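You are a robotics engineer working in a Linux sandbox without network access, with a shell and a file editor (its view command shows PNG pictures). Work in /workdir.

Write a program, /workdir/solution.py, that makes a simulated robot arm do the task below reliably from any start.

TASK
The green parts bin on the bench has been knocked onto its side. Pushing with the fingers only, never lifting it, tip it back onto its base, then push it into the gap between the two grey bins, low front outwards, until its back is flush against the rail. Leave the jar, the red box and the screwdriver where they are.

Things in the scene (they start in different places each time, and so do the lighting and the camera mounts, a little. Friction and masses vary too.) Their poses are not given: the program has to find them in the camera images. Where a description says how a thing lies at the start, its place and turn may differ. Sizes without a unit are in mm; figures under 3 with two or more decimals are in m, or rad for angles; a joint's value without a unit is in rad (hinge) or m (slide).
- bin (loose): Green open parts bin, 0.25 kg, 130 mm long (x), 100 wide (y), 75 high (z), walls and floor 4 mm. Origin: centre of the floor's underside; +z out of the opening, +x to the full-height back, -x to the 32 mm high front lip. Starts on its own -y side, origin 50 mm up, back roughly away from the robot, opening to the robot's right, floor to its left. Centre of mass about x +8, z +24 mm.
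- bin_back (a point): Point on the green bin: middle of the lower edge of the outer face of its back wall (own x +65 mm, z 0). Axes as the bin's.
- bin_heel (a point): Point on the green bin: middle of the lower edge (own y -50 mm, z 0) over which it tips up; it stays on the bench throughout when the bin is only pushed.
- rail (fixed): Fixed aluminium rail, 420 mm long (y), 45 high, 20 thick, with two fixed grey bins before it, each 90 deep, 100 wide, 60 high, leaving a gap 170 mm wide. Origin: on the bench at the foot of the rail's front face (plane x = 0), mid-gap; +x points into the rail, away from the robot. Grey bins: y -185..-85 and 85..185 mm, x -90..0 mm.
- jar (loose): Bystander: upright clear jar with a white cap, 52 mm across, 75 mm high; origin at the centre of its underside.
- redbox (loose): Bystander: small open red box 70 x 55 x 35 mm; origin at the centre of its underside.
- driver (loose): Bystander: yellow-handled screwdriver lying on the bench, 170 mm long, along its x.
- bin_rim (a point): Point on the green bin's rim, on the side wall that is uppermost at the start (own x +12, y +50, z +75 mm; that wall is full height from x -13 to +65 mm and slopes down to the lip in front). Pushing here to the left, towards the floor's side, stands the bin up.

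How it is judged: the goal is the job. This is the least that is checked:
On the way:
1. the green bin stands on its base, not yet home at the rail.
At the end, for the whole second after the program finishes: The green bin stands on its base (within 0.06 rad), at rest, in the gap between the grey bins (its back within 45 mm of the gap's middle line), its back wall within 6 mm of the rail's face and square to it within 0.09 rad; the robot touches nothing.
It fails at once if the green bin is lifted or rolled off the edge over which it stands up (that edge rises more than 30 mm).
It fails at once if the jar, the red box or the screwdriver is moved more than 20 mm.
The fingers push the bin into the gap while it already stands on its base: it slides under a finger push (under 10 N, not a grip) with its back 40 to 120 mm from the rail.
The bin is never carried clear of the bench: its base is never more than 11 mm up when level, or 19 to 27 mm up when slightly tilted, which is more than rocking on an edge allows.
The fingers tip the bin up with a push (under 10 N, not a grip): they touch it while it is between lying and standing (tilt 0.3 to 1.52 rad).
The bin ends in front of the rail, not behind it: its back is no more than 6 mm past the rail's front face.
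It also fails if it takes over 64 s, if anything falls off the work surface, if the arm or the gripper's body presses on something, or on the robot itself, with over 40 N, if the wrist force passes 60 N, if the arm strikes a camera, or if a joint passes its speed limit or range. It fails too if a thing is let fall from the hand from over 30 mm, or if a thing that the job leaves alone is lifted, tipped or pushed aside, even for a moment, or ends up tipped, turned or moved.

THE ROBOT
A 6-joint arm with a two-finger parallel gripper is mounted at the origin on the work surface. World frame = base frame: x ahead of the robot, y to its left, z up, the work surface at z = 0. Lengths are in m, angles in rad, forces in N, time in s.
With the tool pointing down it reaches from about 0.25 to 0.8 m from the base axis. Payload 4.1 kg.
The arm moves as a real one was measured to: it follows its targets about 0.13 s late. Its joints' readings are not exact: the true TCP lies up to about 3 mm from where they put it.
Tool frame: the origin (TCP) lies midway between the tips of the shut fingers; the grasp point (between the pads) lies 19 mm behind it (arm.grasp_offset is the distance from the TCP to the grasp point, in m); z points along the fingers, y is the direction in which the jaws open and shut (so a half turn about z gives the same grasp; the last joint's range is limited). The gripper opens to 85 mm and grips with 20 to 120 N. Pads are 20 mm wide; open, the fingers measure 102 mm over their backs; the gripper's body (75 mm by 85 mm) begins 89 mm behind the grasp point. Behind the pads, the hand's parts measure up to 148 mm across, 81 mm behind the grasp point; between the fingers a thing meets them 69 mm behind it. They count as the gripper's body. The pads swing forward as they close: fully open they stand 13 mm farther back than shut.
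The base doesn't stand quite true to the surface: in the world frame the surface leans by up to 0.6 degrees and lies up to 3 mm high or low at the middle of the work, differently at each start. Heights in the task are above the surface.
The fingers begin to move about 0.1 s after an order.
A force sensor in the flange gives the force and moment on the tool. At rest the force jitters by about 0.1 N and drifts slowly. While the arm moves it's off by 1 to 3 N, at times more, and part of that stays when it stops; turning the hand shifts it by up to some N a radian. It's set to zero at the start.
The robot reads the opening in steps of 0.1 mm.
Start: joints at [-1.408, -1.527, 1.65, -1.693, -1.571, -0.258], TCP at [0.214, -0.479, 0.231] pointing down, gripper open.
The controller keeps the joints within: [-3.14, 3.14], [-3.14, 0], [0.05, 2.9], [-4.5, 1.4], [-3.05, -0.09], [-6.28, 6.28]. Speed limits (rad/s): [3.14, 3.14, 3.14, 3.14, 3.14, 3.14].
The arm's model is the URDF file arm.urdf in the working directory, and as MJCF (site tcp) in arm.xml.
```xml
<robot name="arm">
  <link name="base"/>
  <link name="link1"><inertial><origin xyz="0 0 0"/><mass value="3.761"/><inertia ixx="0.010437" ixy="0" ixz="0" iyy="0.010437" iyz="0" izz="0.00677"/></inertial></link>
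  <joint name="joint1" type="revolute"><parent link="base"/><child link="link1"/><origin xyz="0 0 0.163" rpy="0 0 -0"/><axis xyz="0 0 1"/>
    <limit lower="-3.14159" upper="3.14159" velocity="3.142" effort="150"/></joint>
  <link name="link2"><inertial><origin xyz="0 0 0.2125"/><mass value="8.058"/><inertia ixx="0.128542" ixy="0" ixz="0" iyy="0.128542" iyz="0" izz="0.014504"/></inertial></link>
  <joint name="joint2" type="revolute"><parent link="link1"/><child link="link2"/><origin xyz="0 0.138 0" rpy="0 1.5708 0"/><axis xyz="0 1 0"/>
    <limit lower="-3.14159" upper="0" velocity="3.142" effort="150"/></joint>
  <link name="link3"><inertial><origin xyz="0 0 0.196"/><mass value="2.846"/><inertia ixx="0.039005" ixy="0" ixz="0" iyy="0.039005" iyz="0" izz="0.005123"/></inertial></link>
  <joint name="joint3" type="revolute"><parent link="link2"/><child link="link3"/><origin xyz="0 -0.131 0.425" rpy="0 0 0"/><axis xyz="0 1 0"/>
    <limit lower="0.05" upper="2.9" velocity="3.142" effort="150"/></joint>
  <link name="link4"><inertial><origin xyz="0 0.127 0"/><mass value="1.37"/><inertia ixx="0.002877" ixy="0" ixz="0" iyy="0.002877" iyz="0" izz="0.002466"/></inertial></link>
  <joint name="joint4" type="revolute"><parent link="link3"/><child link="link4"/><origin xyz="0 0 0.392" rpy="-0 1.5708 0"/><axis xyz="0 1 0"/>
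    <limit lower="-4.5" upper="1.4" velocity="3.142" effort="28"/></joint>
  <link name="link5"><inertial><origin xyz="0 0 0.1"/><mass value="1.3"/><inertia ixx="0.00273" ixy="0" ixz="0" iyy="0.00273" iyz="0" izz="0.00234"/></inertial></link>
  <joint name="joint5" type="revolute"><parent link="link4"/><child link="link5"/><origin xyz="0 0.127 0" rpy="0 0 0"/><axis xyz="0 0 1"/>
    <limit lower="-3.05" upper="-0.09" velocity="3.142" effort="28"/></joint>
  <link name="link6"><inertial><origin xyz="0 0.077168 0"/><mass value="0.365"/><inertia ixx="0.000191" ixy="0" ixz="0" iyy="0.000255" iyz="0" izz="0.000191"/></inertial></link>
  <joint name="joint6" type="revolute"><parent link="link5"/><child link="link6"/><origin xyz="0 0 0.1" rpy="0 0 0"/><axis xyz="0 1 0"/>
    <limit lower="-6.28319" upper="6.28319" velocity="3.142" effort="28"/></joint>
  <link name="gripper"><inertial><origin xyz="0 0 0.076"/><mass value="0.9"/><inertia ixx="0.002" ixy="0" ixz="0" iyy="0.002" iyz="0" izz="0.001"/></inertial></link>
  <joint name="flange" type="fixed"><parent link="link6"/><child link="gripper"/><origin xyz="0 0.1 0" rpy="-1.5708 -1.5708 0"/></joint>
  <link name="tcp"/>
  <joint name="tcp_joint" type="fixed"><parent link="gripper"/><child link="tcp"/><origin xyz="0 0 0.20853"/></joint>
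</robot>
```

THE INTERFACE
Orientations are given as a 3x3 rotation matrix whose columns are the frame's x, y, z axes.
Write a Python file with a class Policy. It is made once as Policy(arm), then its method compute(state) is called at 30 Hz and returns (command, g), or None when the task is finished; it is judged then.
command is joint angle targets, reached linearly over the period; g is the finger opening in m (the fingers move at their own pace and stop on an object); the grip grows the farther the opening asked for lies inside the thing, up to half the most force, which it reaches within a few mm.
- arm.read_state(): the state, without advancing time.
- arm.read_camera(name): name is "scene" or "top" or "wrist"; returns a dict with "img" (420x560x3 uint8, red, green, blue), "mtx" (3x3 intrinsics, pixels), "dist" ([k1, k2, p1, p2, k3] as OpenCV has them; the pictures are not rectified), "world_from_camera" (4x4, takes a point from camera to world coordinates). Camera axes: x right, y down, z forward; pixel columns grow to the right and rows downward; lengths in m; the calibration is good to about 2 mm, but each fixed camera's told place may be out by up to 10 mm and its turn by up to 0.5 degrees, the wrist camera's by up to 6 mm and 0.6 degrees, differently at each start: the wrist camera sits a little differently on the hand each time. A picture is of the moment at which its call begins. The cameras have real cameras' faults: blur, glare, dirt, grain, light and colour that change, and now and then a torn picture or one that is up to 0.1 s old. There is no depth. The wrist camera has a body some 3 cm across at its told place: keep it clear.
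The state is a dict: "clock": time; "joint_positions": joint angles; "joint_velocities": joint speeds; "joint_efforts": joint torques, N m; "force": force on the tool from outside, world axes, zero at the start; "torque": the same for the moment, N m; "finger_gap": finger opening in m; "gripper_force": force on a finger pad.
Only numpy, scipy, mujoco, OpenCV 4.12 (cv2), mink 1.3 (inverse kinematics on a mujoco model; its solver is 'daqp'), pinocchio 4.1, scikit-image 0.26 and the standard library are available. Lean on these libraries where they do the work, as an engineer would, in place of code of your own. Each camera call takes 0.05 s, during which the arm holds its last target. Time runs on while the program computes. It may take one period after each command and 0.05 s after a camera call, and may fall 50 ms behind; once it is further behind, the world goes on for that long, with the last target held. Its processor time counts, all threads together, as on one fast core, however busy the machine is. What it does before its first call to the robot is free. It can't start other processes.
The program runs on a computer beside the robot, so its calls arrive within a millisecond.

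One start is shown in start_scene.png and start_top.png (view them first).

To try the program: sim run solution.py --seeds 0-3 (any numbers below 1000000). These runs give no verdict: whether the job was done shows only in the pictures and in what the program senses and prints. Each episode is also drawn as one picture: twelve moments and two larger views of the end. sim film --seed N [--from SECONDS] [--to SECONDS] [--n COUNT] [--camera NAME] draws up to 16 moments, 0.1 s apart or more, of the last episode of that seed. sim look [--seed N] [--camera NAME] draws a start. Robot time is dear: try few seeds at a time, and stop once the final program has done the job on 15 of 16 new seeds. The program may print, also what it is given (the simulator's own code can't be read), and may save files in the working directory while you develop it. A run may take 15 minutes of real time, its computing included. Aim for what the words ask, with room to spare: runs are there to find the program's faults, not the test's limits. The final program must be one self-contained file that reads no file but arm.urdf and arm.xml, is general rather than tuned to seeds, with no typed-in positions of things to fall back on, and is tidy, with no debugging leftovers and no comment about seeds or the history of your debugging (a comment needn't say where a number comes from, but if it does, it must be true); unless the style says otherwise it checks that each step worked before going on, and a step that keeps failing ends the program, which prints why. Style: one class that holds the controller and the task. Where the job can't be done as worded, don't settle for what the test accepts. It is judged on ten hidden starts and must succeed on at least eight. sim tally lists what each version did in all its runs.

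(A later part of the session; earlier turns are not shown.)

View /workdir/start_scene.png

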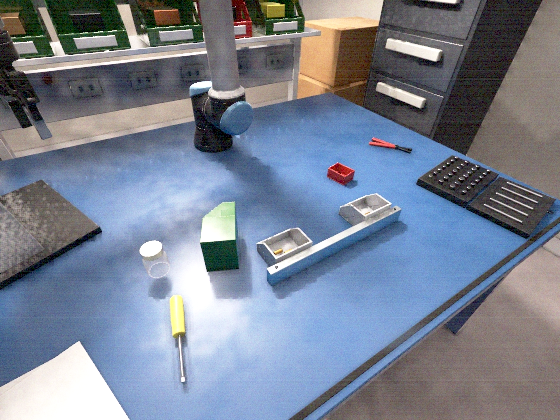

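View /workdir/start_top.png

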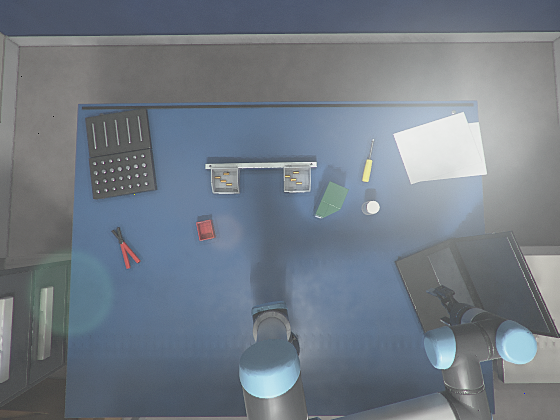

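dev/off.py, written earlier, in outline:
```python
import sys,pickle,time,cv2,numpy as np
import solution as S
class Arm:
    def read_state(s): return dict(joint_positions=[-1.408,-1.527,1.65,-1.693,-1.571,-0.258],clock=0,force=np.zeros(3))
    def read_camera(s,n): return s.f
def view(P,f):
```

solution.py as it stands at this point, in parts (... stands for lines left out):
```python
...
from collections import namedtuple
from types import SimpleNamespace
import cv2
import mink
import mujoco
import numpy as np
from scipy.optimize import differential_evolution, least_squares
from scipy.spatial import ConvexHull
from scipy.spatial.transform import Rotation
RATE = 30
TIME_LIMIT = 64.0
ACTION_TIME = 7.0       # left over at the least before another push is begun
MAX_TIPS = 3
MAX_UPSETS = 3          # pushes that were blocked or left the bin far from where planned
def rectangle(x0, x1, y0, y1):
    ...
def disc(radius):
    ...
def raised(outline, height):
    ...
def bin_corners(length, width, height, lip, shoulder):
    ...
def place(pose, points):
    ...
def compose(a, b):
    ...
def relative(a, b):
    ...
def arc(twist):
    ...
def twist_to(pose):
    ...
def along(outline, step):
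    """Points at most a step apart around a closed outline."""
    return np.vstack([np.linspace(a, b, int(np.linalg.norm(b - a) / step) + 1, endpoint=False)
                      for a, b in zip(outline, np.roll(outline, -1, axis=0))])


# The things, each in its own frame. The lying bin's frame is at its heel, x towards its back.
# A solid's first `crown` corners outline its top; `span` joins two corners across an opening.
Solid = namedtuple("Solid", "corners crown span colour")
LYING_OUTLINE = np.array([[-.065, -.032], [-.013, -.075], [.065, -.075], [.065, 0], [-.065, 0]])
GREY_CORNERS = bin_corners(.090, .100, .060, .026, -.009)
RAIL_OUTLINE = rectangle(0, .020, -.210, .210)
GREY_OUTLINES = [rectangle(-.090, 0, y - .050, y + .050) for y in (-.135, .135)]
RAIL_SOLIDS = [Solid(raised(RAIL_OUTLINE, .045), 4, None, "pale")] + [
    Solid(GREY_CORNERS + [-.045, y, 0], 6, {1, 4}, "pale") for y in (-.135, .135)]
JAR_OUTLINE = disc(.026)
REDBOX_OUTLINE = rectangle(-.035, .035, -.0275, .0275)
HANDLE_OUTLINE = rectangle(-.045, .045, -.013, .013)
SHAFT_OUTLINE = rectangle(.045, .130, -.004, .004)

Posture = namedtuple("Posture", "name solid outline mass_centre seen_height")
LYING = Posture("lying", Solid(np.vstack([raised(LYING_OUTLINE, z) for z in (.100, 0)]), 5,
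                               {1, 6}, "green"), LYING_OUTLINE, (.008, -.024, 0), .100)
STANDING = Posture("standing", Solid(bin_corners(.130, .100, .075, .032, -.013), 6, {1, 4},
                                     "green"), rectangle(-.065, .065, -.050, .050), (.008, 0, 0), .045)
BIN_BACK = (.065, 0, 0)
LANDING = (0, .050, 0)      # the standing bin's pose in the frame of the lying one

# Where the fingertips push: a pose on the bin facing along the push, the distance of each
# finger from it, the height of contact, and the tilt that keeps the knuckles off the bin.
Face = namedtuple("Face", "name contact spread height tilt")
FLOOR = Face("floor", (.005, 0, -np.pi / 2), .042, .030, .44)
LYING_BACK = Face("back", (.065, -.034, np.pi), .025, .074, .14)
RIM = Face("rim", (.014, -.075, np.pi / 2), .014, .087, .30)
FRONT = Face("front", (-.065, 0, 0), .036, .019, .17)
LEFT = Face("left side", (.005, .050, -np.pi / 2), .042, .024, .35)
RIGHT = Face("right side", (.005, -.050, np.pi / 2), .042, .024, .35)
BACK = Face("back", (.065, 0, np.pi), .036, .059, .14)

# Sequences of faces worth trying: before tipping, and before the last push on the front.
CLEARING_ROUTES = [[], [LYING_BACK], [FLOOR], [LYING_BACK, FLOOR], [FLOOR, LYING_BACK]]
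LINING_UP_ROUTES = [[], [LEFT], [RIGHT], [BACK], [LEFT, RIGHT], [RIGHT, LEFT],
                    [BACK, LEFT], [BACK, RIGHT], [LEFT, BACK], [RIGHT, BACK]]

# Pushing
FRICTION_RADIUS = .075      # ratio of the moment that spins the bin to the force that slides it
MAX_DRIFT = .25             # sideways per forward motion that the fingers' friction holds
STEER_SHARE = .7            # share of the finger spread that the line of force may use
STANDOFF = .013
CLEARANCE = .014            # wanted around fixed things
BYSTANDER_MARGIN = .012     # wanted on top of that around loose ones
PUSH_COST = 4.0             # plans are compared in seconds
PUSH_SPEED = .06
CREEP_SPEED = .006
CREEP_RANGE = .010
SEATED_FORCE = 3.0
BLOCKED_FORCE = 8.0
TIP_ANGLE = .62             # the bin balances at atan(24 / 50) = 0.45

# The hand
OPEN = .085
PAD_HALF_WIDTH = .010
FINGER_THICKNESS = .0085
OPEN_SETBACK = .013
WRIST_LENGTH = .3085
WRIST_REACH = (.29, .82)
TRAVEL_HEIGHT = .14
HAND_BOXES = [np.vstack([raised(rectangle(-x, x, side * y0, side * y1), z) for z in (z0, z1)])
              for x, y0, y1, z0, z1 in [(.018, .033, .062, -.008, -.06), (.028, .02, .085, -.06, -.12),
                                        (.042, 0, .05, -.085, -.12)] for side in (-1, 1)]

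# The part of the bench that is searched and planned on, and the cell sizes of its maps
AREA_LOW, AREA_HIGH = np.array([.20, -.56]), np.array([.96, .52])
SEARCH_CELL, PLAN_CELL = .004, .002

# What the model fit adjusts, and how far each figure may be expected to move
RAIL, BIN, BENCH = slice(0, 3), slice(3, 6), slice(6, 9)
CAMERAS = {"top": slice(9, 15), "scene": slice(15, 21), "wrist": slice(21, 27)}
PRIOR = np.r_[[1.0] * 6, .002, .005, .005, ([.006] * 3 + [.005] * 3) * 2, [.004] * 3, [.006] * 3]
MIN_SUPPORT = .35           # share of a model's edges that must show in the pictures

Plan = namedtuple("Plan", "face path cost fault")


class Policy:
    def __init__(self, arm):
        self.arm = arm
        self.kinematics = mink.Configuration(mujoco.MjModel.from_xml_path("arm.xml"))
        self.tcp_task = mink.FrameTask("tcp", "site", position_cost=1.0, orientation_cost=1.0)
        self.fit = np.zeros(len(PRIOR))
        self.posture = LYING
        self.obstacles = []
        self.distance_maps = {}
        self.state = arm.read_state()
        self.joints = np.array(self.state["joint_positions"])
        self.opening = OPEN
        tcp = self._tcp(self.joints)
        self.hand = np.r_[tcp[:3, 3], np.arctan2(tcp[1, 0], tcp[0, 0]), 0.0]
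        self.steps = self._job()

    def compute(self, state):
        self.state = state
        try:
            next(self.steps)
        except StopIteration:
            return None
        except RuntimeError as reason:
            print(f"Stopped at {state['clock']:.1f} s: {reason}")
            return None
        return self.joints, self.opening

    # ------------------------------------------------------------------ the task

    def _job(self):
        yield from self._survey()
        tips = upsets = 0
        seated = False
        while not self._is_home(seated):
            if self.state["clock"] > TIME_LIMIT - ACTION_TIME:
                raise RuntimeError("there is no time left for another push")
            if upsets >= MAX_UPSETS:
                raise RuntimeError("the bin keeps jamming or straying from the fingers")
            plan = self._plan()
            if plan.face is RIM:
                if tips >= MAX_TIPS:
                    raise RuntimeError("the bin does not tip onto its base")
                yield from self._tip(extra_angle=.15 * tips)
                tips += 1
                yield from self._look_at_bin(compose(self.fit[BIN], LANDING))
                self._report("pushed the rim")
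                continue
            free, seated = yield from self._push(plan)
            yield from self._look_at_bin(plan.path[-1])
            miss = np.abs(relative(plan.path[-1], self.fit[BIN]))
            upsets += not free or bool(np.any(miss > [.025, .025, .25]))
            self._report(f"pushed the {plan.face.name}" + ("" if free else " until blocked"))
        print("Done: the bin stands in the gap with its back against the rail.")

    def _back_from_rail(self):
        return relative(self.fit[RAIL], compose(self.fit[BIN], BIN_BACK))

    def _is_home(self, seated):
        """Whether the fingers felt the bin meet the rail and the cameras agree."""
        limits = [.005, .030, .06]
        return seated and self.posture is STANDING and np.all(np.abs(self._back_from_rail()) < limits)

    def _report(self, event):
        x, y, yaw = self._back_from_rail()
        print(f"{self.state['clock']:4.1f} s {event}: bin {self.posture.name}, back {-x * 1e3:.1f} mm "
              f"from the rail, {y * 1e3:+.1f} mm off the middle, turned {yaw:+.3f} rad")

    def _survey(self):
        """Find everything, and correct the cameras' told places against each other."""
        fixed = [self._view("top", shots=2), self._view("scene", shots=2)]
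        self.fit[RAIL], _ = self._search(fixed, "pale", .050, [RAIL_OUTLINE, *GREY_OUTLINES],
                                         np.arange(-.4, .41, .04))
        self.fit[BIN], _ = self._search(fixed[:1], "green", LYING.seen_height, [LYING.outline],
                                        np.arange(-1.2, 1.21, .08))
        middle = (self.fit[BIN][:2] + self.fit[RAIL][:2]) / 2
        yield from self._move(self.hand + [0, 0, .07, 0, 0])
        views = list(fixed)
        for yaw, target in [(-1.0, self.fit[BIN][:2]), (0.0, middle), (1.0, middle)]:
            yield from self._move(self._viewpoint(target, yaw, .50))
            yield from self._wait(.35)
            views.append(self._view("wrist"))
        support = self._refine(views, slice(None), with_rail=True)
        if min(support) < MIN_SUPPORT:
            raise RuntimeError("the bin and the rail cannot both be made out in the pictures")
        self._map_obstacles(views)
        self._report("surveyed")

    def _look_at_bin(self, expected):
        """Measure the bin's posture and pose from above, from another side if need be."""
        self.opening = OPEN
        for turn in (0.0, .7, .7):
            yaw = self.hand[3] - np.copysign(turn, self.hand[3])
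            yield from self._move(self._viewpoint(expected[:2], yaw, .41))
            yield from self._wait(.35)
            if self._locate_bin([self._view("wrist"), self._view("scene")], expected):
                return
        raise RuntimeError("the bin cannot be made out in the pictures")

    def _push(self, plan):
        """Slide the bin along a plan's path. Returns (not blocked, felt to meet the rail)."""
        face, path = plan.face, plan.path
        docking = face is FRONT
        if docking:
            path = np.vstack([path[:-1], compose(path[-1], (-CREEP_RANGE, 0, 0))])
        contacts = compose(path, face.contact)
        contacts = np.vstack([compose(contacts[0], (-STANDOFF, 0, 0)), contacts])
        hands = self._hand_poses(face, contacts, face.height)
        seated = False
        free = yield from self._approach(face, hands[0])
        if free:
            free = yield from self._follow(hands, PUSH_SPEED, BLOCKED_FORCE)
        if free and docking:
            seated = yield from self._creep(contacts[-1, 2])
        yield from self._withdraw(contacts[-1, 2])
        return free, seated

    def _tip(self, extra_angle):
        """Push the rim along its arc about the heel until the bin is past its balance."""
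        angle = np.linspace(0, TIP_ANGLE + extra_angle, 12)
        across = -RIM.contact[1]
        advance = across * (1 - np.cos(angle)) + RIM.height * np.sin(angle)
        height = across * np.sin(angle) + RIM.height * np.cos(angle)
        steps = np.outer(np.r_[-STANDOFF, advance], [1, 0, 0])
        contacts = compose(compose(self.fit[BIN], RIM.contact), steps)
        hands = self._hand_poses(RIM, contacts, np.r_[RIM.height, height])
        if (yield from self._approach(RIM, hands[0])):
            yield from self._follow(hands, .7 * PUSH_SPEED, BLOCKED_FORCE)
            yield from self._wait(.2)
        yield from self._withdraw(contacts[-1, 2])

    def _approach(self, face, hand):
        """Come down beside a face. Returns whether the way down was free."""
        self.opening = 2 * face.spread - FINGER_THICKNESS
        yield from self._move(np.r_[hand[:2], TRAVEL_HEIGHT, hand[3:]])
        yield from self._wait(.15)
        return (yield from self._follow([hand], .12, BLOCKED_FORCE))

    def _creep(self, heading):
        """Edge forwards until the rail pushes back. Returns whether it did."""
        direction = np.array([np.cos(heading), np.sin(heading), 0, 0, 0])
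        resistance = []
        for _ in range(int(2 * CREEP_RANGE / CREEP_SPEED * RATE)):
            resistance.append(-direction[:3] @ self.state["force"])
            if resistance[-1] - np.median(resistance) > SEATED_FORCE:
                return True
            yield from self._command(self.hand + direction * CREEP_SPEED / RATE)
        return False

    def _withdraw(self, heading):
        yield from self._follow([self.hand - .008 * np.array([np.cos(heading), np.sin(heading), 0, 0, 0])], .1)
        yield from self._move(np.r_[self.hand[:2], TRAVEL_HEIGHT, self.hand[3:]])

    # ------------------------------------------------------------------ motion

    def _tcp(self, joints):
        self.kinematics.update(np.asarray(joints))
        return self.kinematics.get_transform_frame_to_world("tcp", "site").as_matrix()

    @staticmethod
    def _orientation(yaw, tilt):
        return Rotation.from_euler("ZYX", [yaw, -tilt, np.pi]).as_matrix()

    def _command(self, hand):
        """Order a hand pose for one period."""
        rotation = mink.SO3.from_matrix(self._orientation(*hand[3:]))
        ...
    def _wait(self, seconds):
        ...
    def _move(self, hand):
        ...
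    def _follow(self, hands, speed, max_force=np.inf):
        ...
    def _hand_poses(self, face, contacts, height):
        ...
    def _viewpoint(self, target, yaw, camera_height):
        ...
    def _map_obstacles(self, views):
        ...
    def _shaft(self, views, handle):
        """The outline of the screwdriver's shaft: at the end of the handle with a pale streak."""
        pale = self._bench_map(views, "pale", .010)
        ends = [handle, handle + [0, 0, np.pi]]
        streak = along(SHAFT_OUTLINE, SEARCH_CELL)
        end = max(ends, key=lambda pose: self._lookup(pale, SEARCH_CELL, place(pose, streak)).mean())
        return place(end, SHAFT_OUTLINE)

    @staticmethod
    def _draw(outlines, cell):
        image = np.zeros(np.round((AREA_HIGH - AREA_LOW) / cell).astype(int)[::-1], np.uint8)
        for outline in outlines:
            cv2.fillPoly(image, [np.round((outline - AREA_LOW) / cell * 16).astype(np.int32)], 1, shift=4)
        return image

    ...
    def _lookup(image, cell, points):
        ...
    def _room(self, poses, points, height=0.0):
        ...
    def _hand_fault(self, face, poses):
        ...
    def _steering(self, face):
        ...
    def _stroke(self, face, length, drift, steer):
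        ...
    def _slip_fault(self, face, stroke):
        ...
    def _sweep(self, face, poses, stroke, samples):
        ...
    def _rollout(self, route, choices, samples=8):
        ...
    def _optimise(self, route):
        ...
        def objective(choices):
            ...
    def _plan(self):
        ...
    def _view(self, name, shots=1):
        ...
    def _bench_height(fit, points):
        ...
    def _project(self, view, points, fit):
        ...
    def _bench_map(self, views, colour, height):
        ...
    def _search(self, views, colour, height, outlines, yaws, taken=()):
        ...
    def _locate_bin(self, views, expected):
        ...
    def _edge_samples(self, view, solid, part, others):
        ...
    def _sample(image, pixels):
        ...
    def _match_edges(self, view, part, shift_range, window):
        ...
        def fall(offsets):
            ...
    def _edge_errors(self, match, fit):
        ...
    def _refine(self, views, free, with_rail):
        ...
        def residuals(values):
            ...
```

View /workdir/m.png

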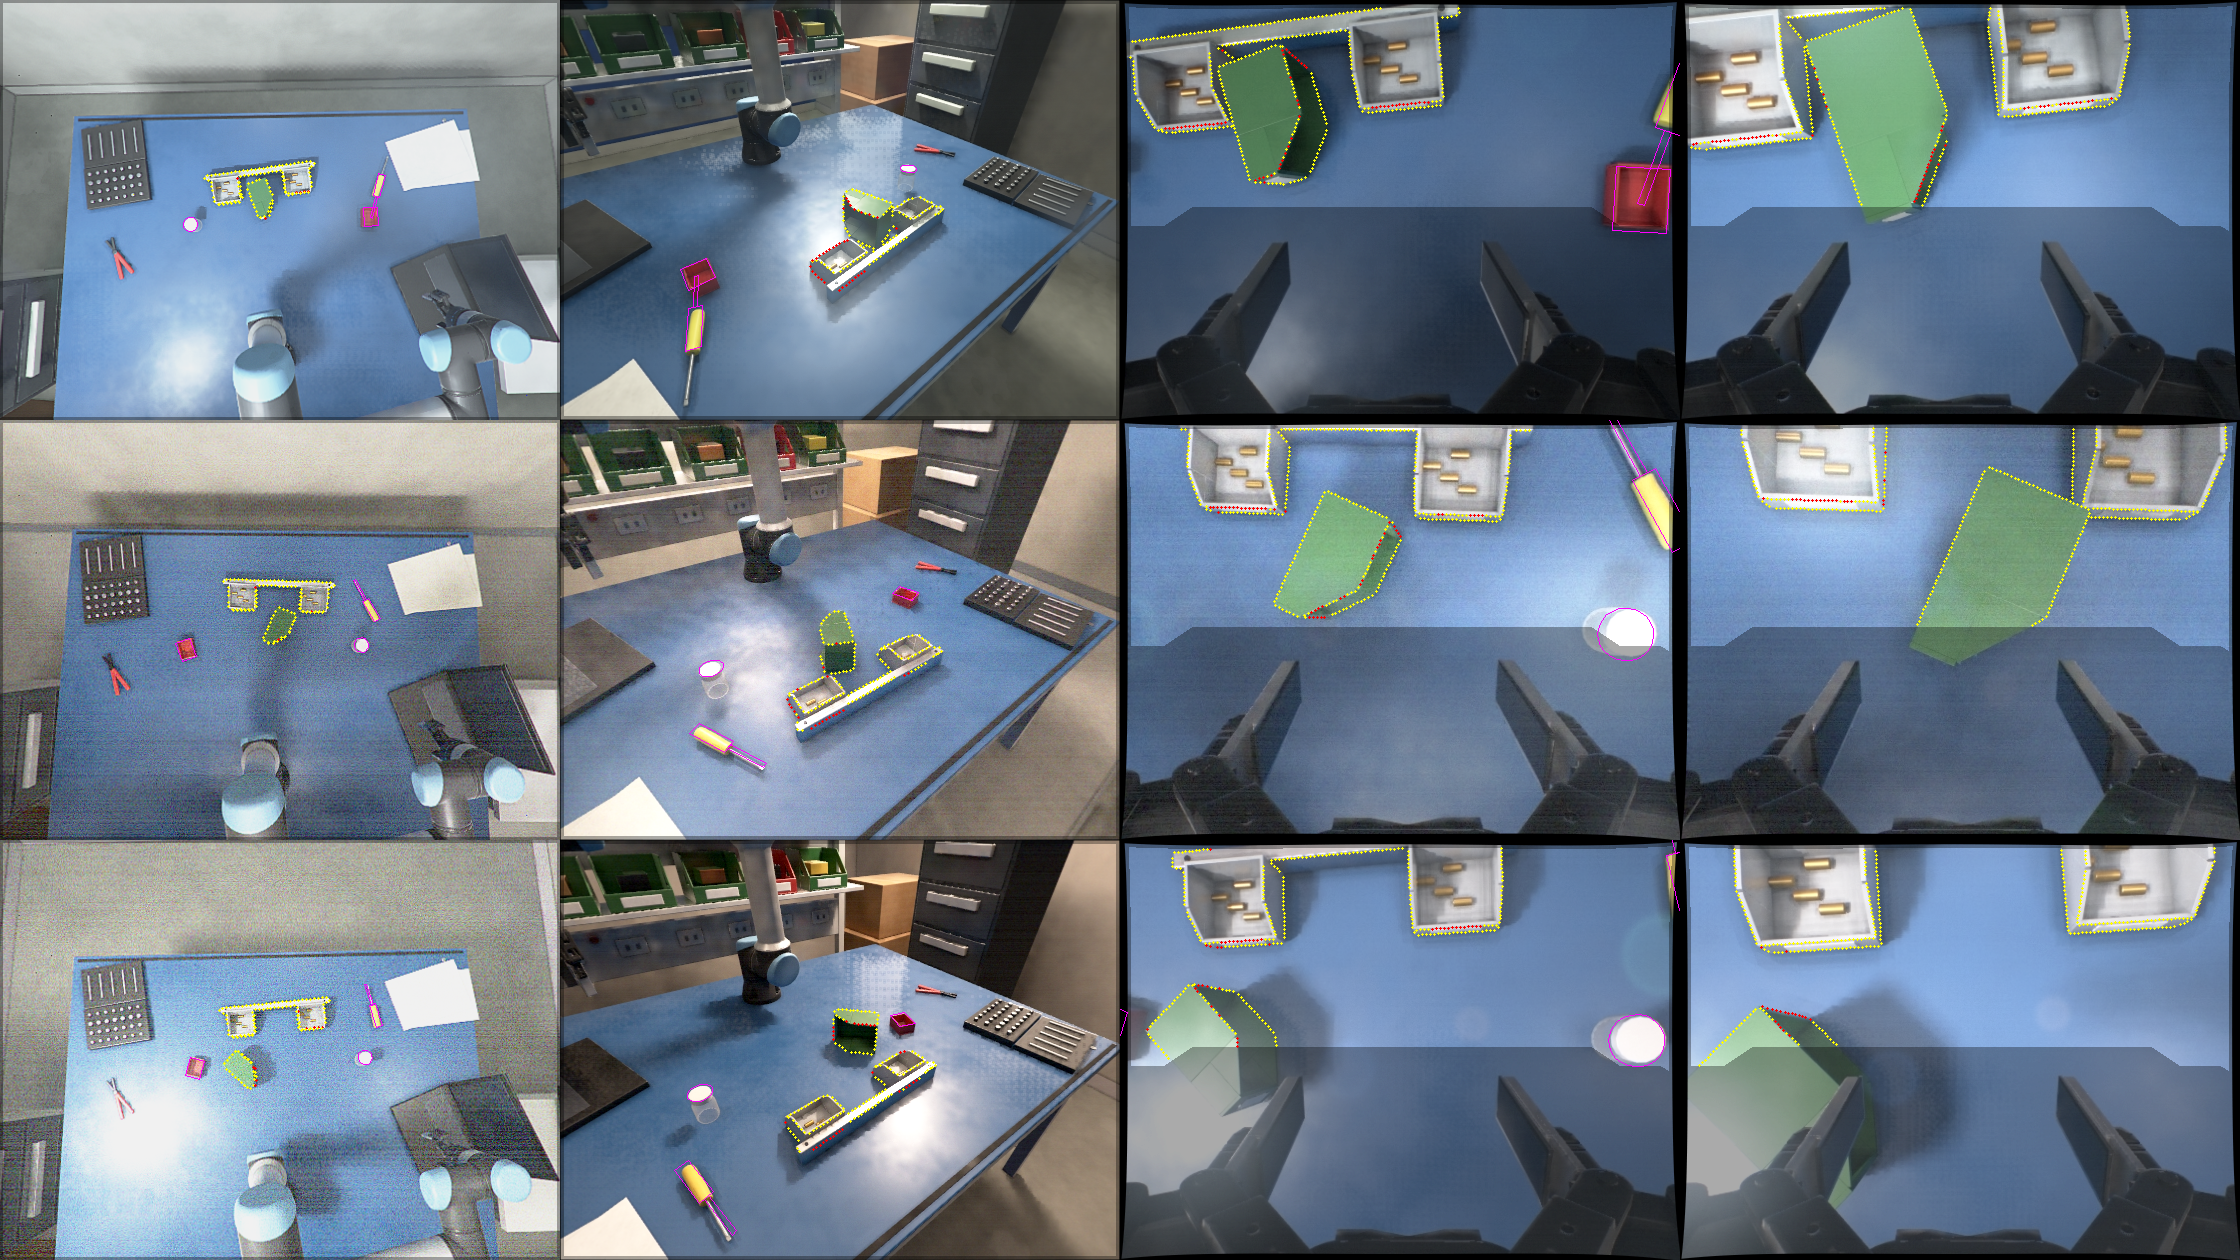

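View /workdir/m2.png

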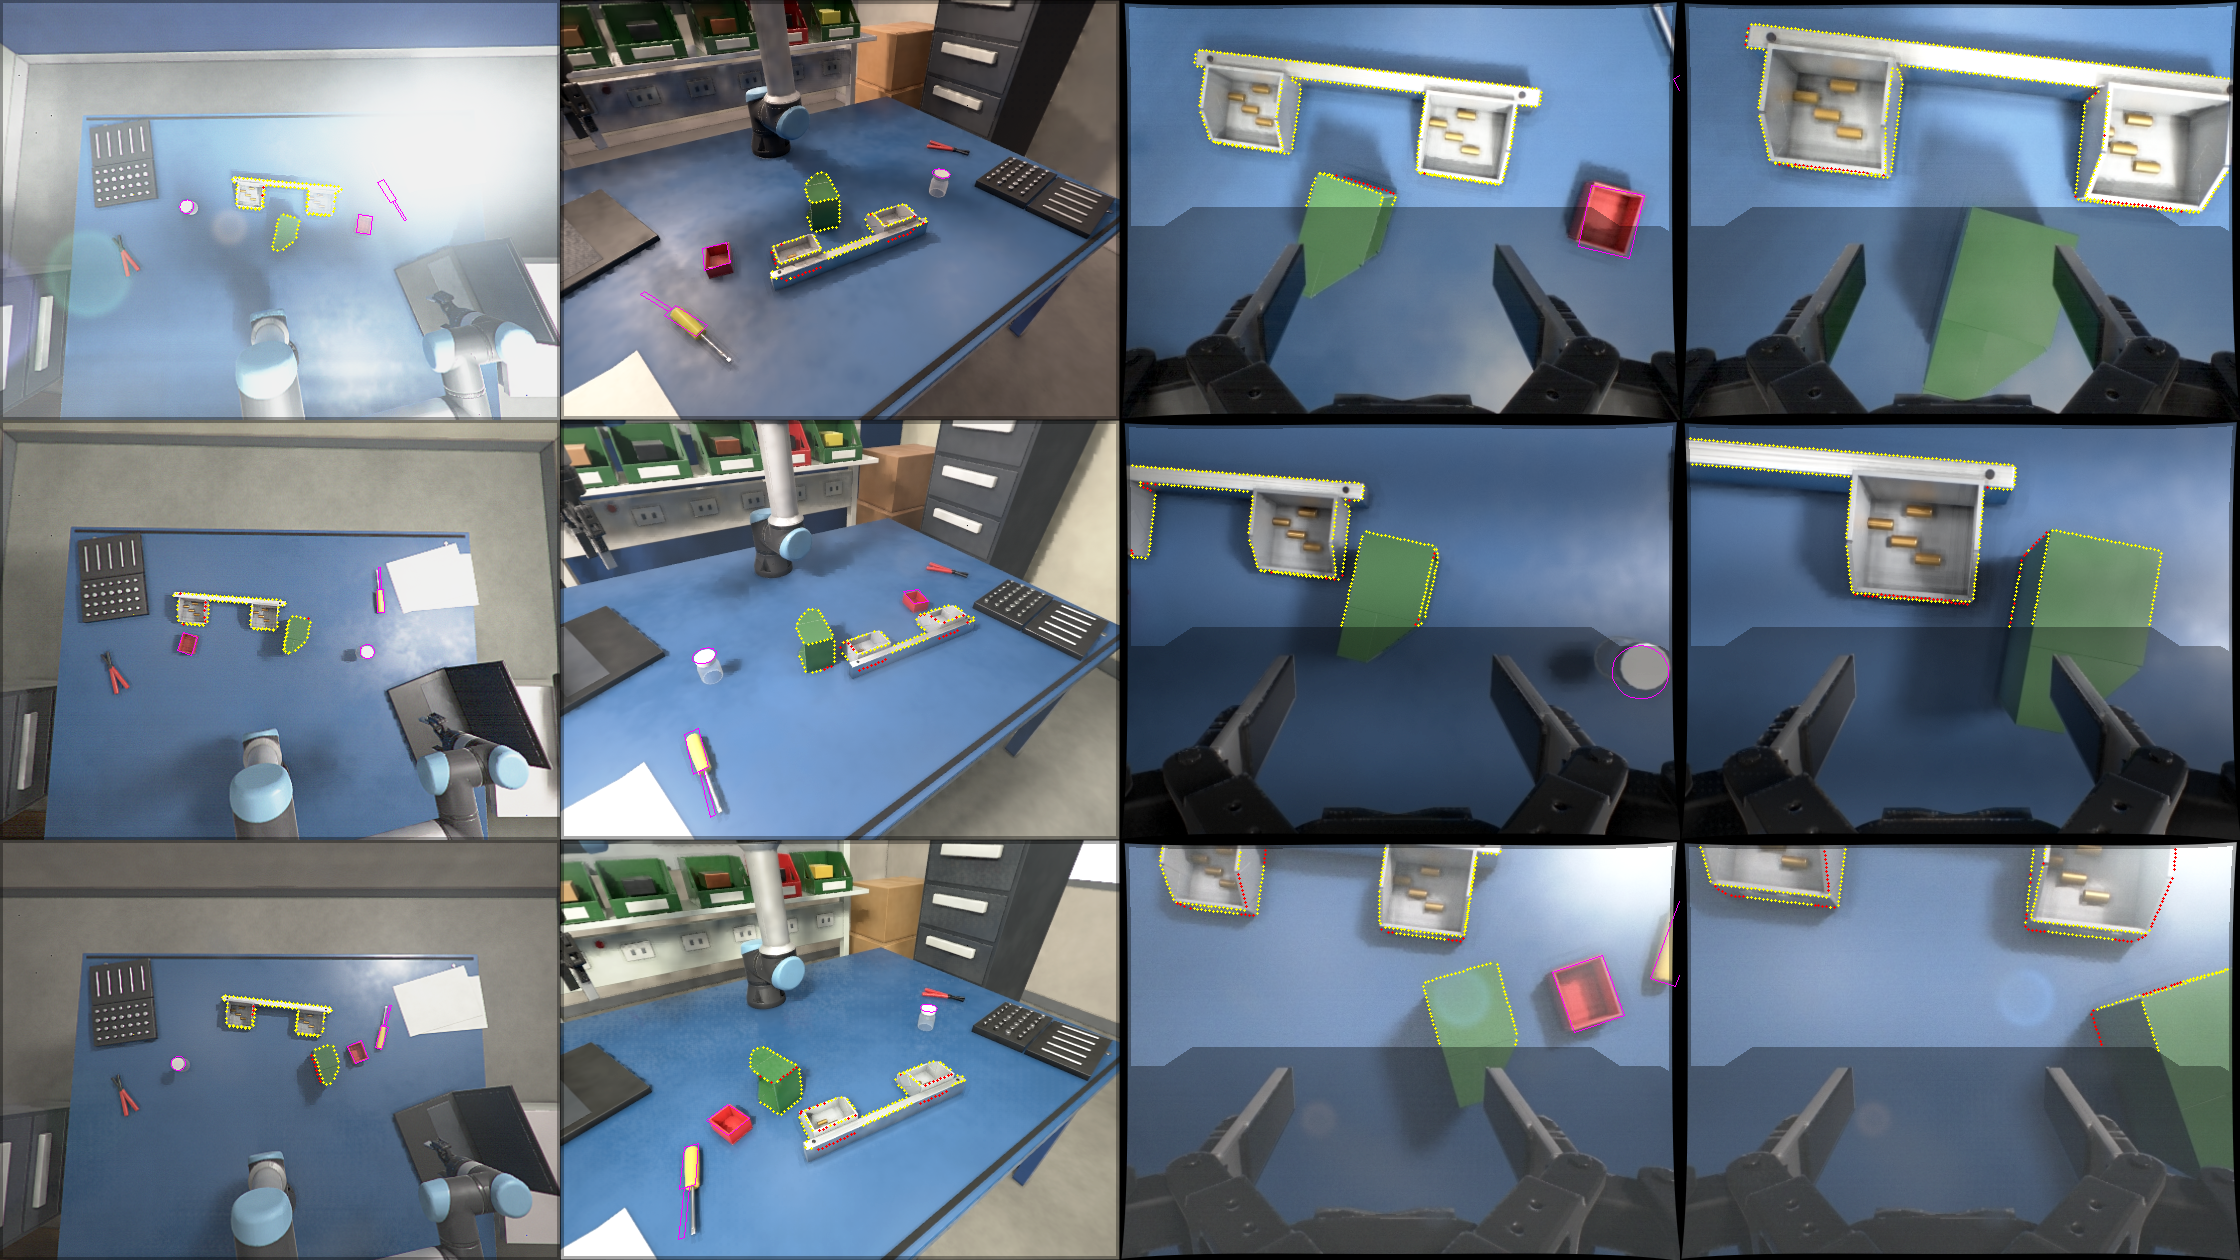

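```bash
cd /workdir; python - <<'E'
s=open('solution.py').read()
s=s.replace('''[(.018, .033, .062, -.008, -.06), (.028, .02, .085, -.06, -.12),
                                        (.042, 0, .05, -.085, -.12)] for side in (-1, 1)]''','''[(.017, .035, .060, -.008, -.06), (.022, .025, .085, -.06, -.12)]
              for side in (-1, 1)]''')
a=s.index("        ends = [handle, handle"); b=s.index("    @staticmethod\n    def _draw")
s=s[:a]+'''        turns = np.add.outer([0, np.pi], np.arange(-.15, .16, .03)).ravel()
        poses = handle + np.outer(turns, [0, 0, 1])
        left, middle, right = (self._lookup(pale, SEARCH_CELL, place(poses, np.linspace((.055, y), (.120, y), 17)))
                               for y in (-.012, 0, .012))
        return place(poses[np.median(middle - np.maximum(left, right), axis=1).argmax()], SHAFT_OUTLINE)

'''+s[b:]
open('solution.py','w').write(s)
E
cat > dev/tail.py <<'E'

_Base = Policy
class Policy(_Base):
    def __init__(s, arm):
        s.rec=dict(ticks=[],views=[],fits=[],plans=[]); s.tag=''
        super().__init__(arm)
    def _view(s,name,shots=1):
        real=s.arm; frames=[]
        def rc(n):
            f=real.read_camera(n); frames.append(f); return f
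        s.arm=SimpleNamespace(read_camera=rc); v=super()._view(name,shots); s.arm=real
        v.id=len(s.rec['views']); s.rec['views'].append(dict(frames[0],name=name,q=np.array(s.state['joint_positions'])))
        return v
    def _refine(s,views,free,with_rail):
        r=super()._refine(views,free,with_rail); print('      fit',s.posture.name,np.round(r,2),np.round(s.fit[:6],4))
        if with_rail: print('      cal',np.round(s.fit[6:]*1e3,1).tolist())
        s.last=[v.id for v in views]; return r
    def _report(s,e):
        s.rec['fits'].append((s.last,s.fit.copy(),s.posture.name,s.obstacles)); super()._report(e)
    def _plan(s):
        p=super()._plan(); s.tag=p.face.name+str(len(s.rec['plans'])); s.rec['plans'].append((p.face.name,p.path))
        print('      plan',p.face.name,round(p.cost,1),round(p.fault,4),'' if p.path is None else np.round(p.path[-1],4)); return p
    def compute(s,st):
        r=super().compute(st)
        s.rec['ticks'].append((st['clock'],s.tag,s.hand.copy(),np.array(st['force']),np.array(st['joint_positions']),st['finger_gap']))
        if r is None:
            import pickle
            pk={}
            for t in s.rec['ticks']: pk[t[1]]=max(pk.get(t[1],0),round(float(np.linalg.norm(t[3])),1))
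            print('      peak',pk)
            pickle.dump(s.rec,open('dev/data/run_%d.pkl'%int(s.rec['views'][0]['img'].sum()),'wb'))
        return r
E
cat > dev/go.sh <<'E'
cd /workdir; cat solution.py dev/tail.py > dev/dbg.py
for k in "$@"; do sim run dev/dbg.py --seeds $k; f=$(ls -t dev/data/run_*.pkl 2>/dev/null|head -1); [ -n "$f" ] && mv $f dev/data/r$k.pkl; done
E
OMP_NUM_THREADS=1 python dev/off.py >/dev/null; python -c "
import cv2,numpy as np
a=np.vstack([cv2.imread('m.png'),cv2.imread('m2.png')]); cv2.imwrite('m.png',np.vstack([np.hstack([a[420*i:420*i+420,560:1120] for i in r]) for r in ((0,1,2),(3,4,5))]+[np.hstack([a[420*i:420*i+420,1120:1680] for i in (0,1,2)])]))"; bash dev/go.sh 3
```

View /workdir/m.png

```text
seed 3: ran (22.31 s, 0.89 s of it while the program computed)
  peaks (forces smoothed over 0.04 s; joint_speed as a share of its limit): {'wrist_N': 10.45, 'joint_speed': 0.69}
  printed:
          fit lying [0.98 0.93] [ 0.6846  0.0302  0.0218  0.4646  0.0324 -0.4749]
          cal [-0.1, 0.7, 1.9, -5.1, -0.2, 1.2, -0.1, -3.7, -0.5, 1.8, -4.0, -0.1, 1.5, 1.3, -0.6, -5.2, -1.5, 0.5, 0.1, 10.2, -1.9]
     5.1 s surveyed: bin lying, back 162.8 mm from the rail, -24.0 mm off the middle, turned -0.497 rad
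          plan rim 3.5 0.0 
          fit standing [0.91] [ 0.6846  0.0302  0.0218  0.4871  0.077  -0.4557]
          fit lying [0.24] [0.6846 0.0302 0.0218 0.4878 0.1023 0.0844]
    11.3 s pushed the rim: bin standing, back 138.8 mm from the rail, +21.2 mm off the middle, turned -0.478 rad
          plan front 5.0 0.0 [0.6196 0.0295 0.0218]
          fit standing [0.61] [0.6846 0.0302 0.0218 0.6189 0.0324 0.0304]
          fit lying [0.2] [ 0.6846  0.0302  0.0218  0.6198  0.0766 -0.1166]
    20.8 s pushed the front: bin standing, back 0.7 mm from the rail, +4.2 mm off the middle, turned +0.009 rad
    Done: the bin stands in the gap with its back against the rail.
          peak {'': 4.7, 'rim0': 6.6, 'front1': 13.3}
seed 3 drawn, picture: /workdir/pics/film_8_3.png
1 run
```

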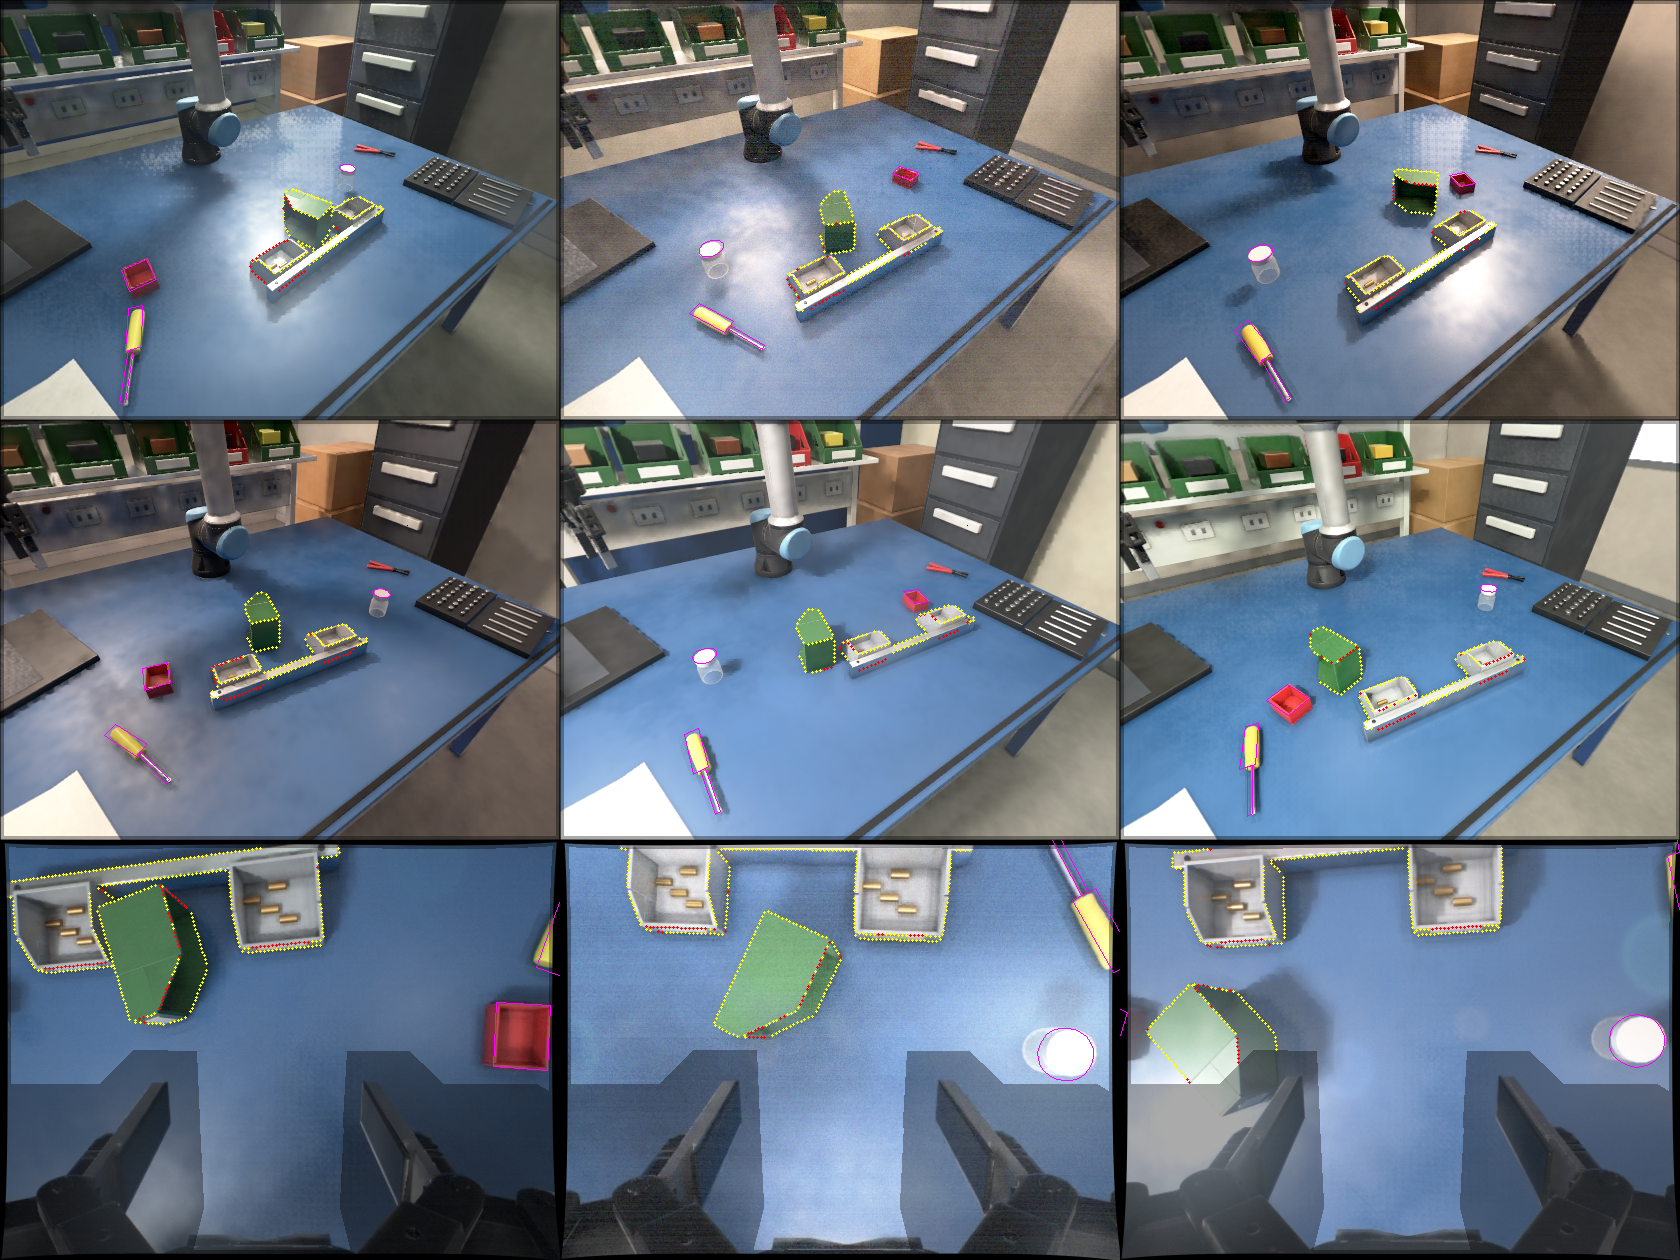

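View /workdir/pics/film_8_3.png

```bash
cd /workdir; cat > dev/show.py <<'E'
import sys; sys.path.insert(0,'dev')
from off import *
k=sys.argv[1]; R=pickle.load(open(f'dev/data/r{k}.pkl','rb')); P=S.Policy(Arm()); ims=[]
for ids,fit,po,ob in R['fits']:
    P.fit=fit; P.posture=S.LYING if po=='lying' else S.STANDING; P.obstacles=ob
    for i in ids: ims.append(overlay(P,view(P,R['views'][i])))
while len(ims)%3: ims.append(ims[0]*0)
# force plot
T=R['ticks']; t=np.array([x[0] for x in T]); F=np.array([x[3] for x in T]); H=np.array([x[2] for x in T])
pl=np.full((400,1680,3),255,'u1'); X=(t/t[-1]*1670).astype(int)
for f in range(-15,16,5): cv2.line(pl,(0,200-f*12),(1680,200-f*12),(200,200,200)); cv2.putText(pl,str(f),(0,200-f*12),0,.4,0)
for s in range(0,int(t[-1]),2): cv2.putText(pl,str(s),(int(s/t[-1]*1670),395),0,.4,0)
for y,c in ((F[:,0],(0,0,255)),(F[:,1],(0,160,0)),(F[:,2],(255,0,0)),(H[:,2]*50-15,(0,0,0))): cv2.polylines(pl,[np.c_[X,200-y*12].astype('i4')],False,c)
cv2.imwrite('m.png',np.vstack([np.hstack(ims[i:i+3]) for i in range(0,len(ims),3)]+[pl]))
E
python dev/show.py 3
```

View /workdir/m.png

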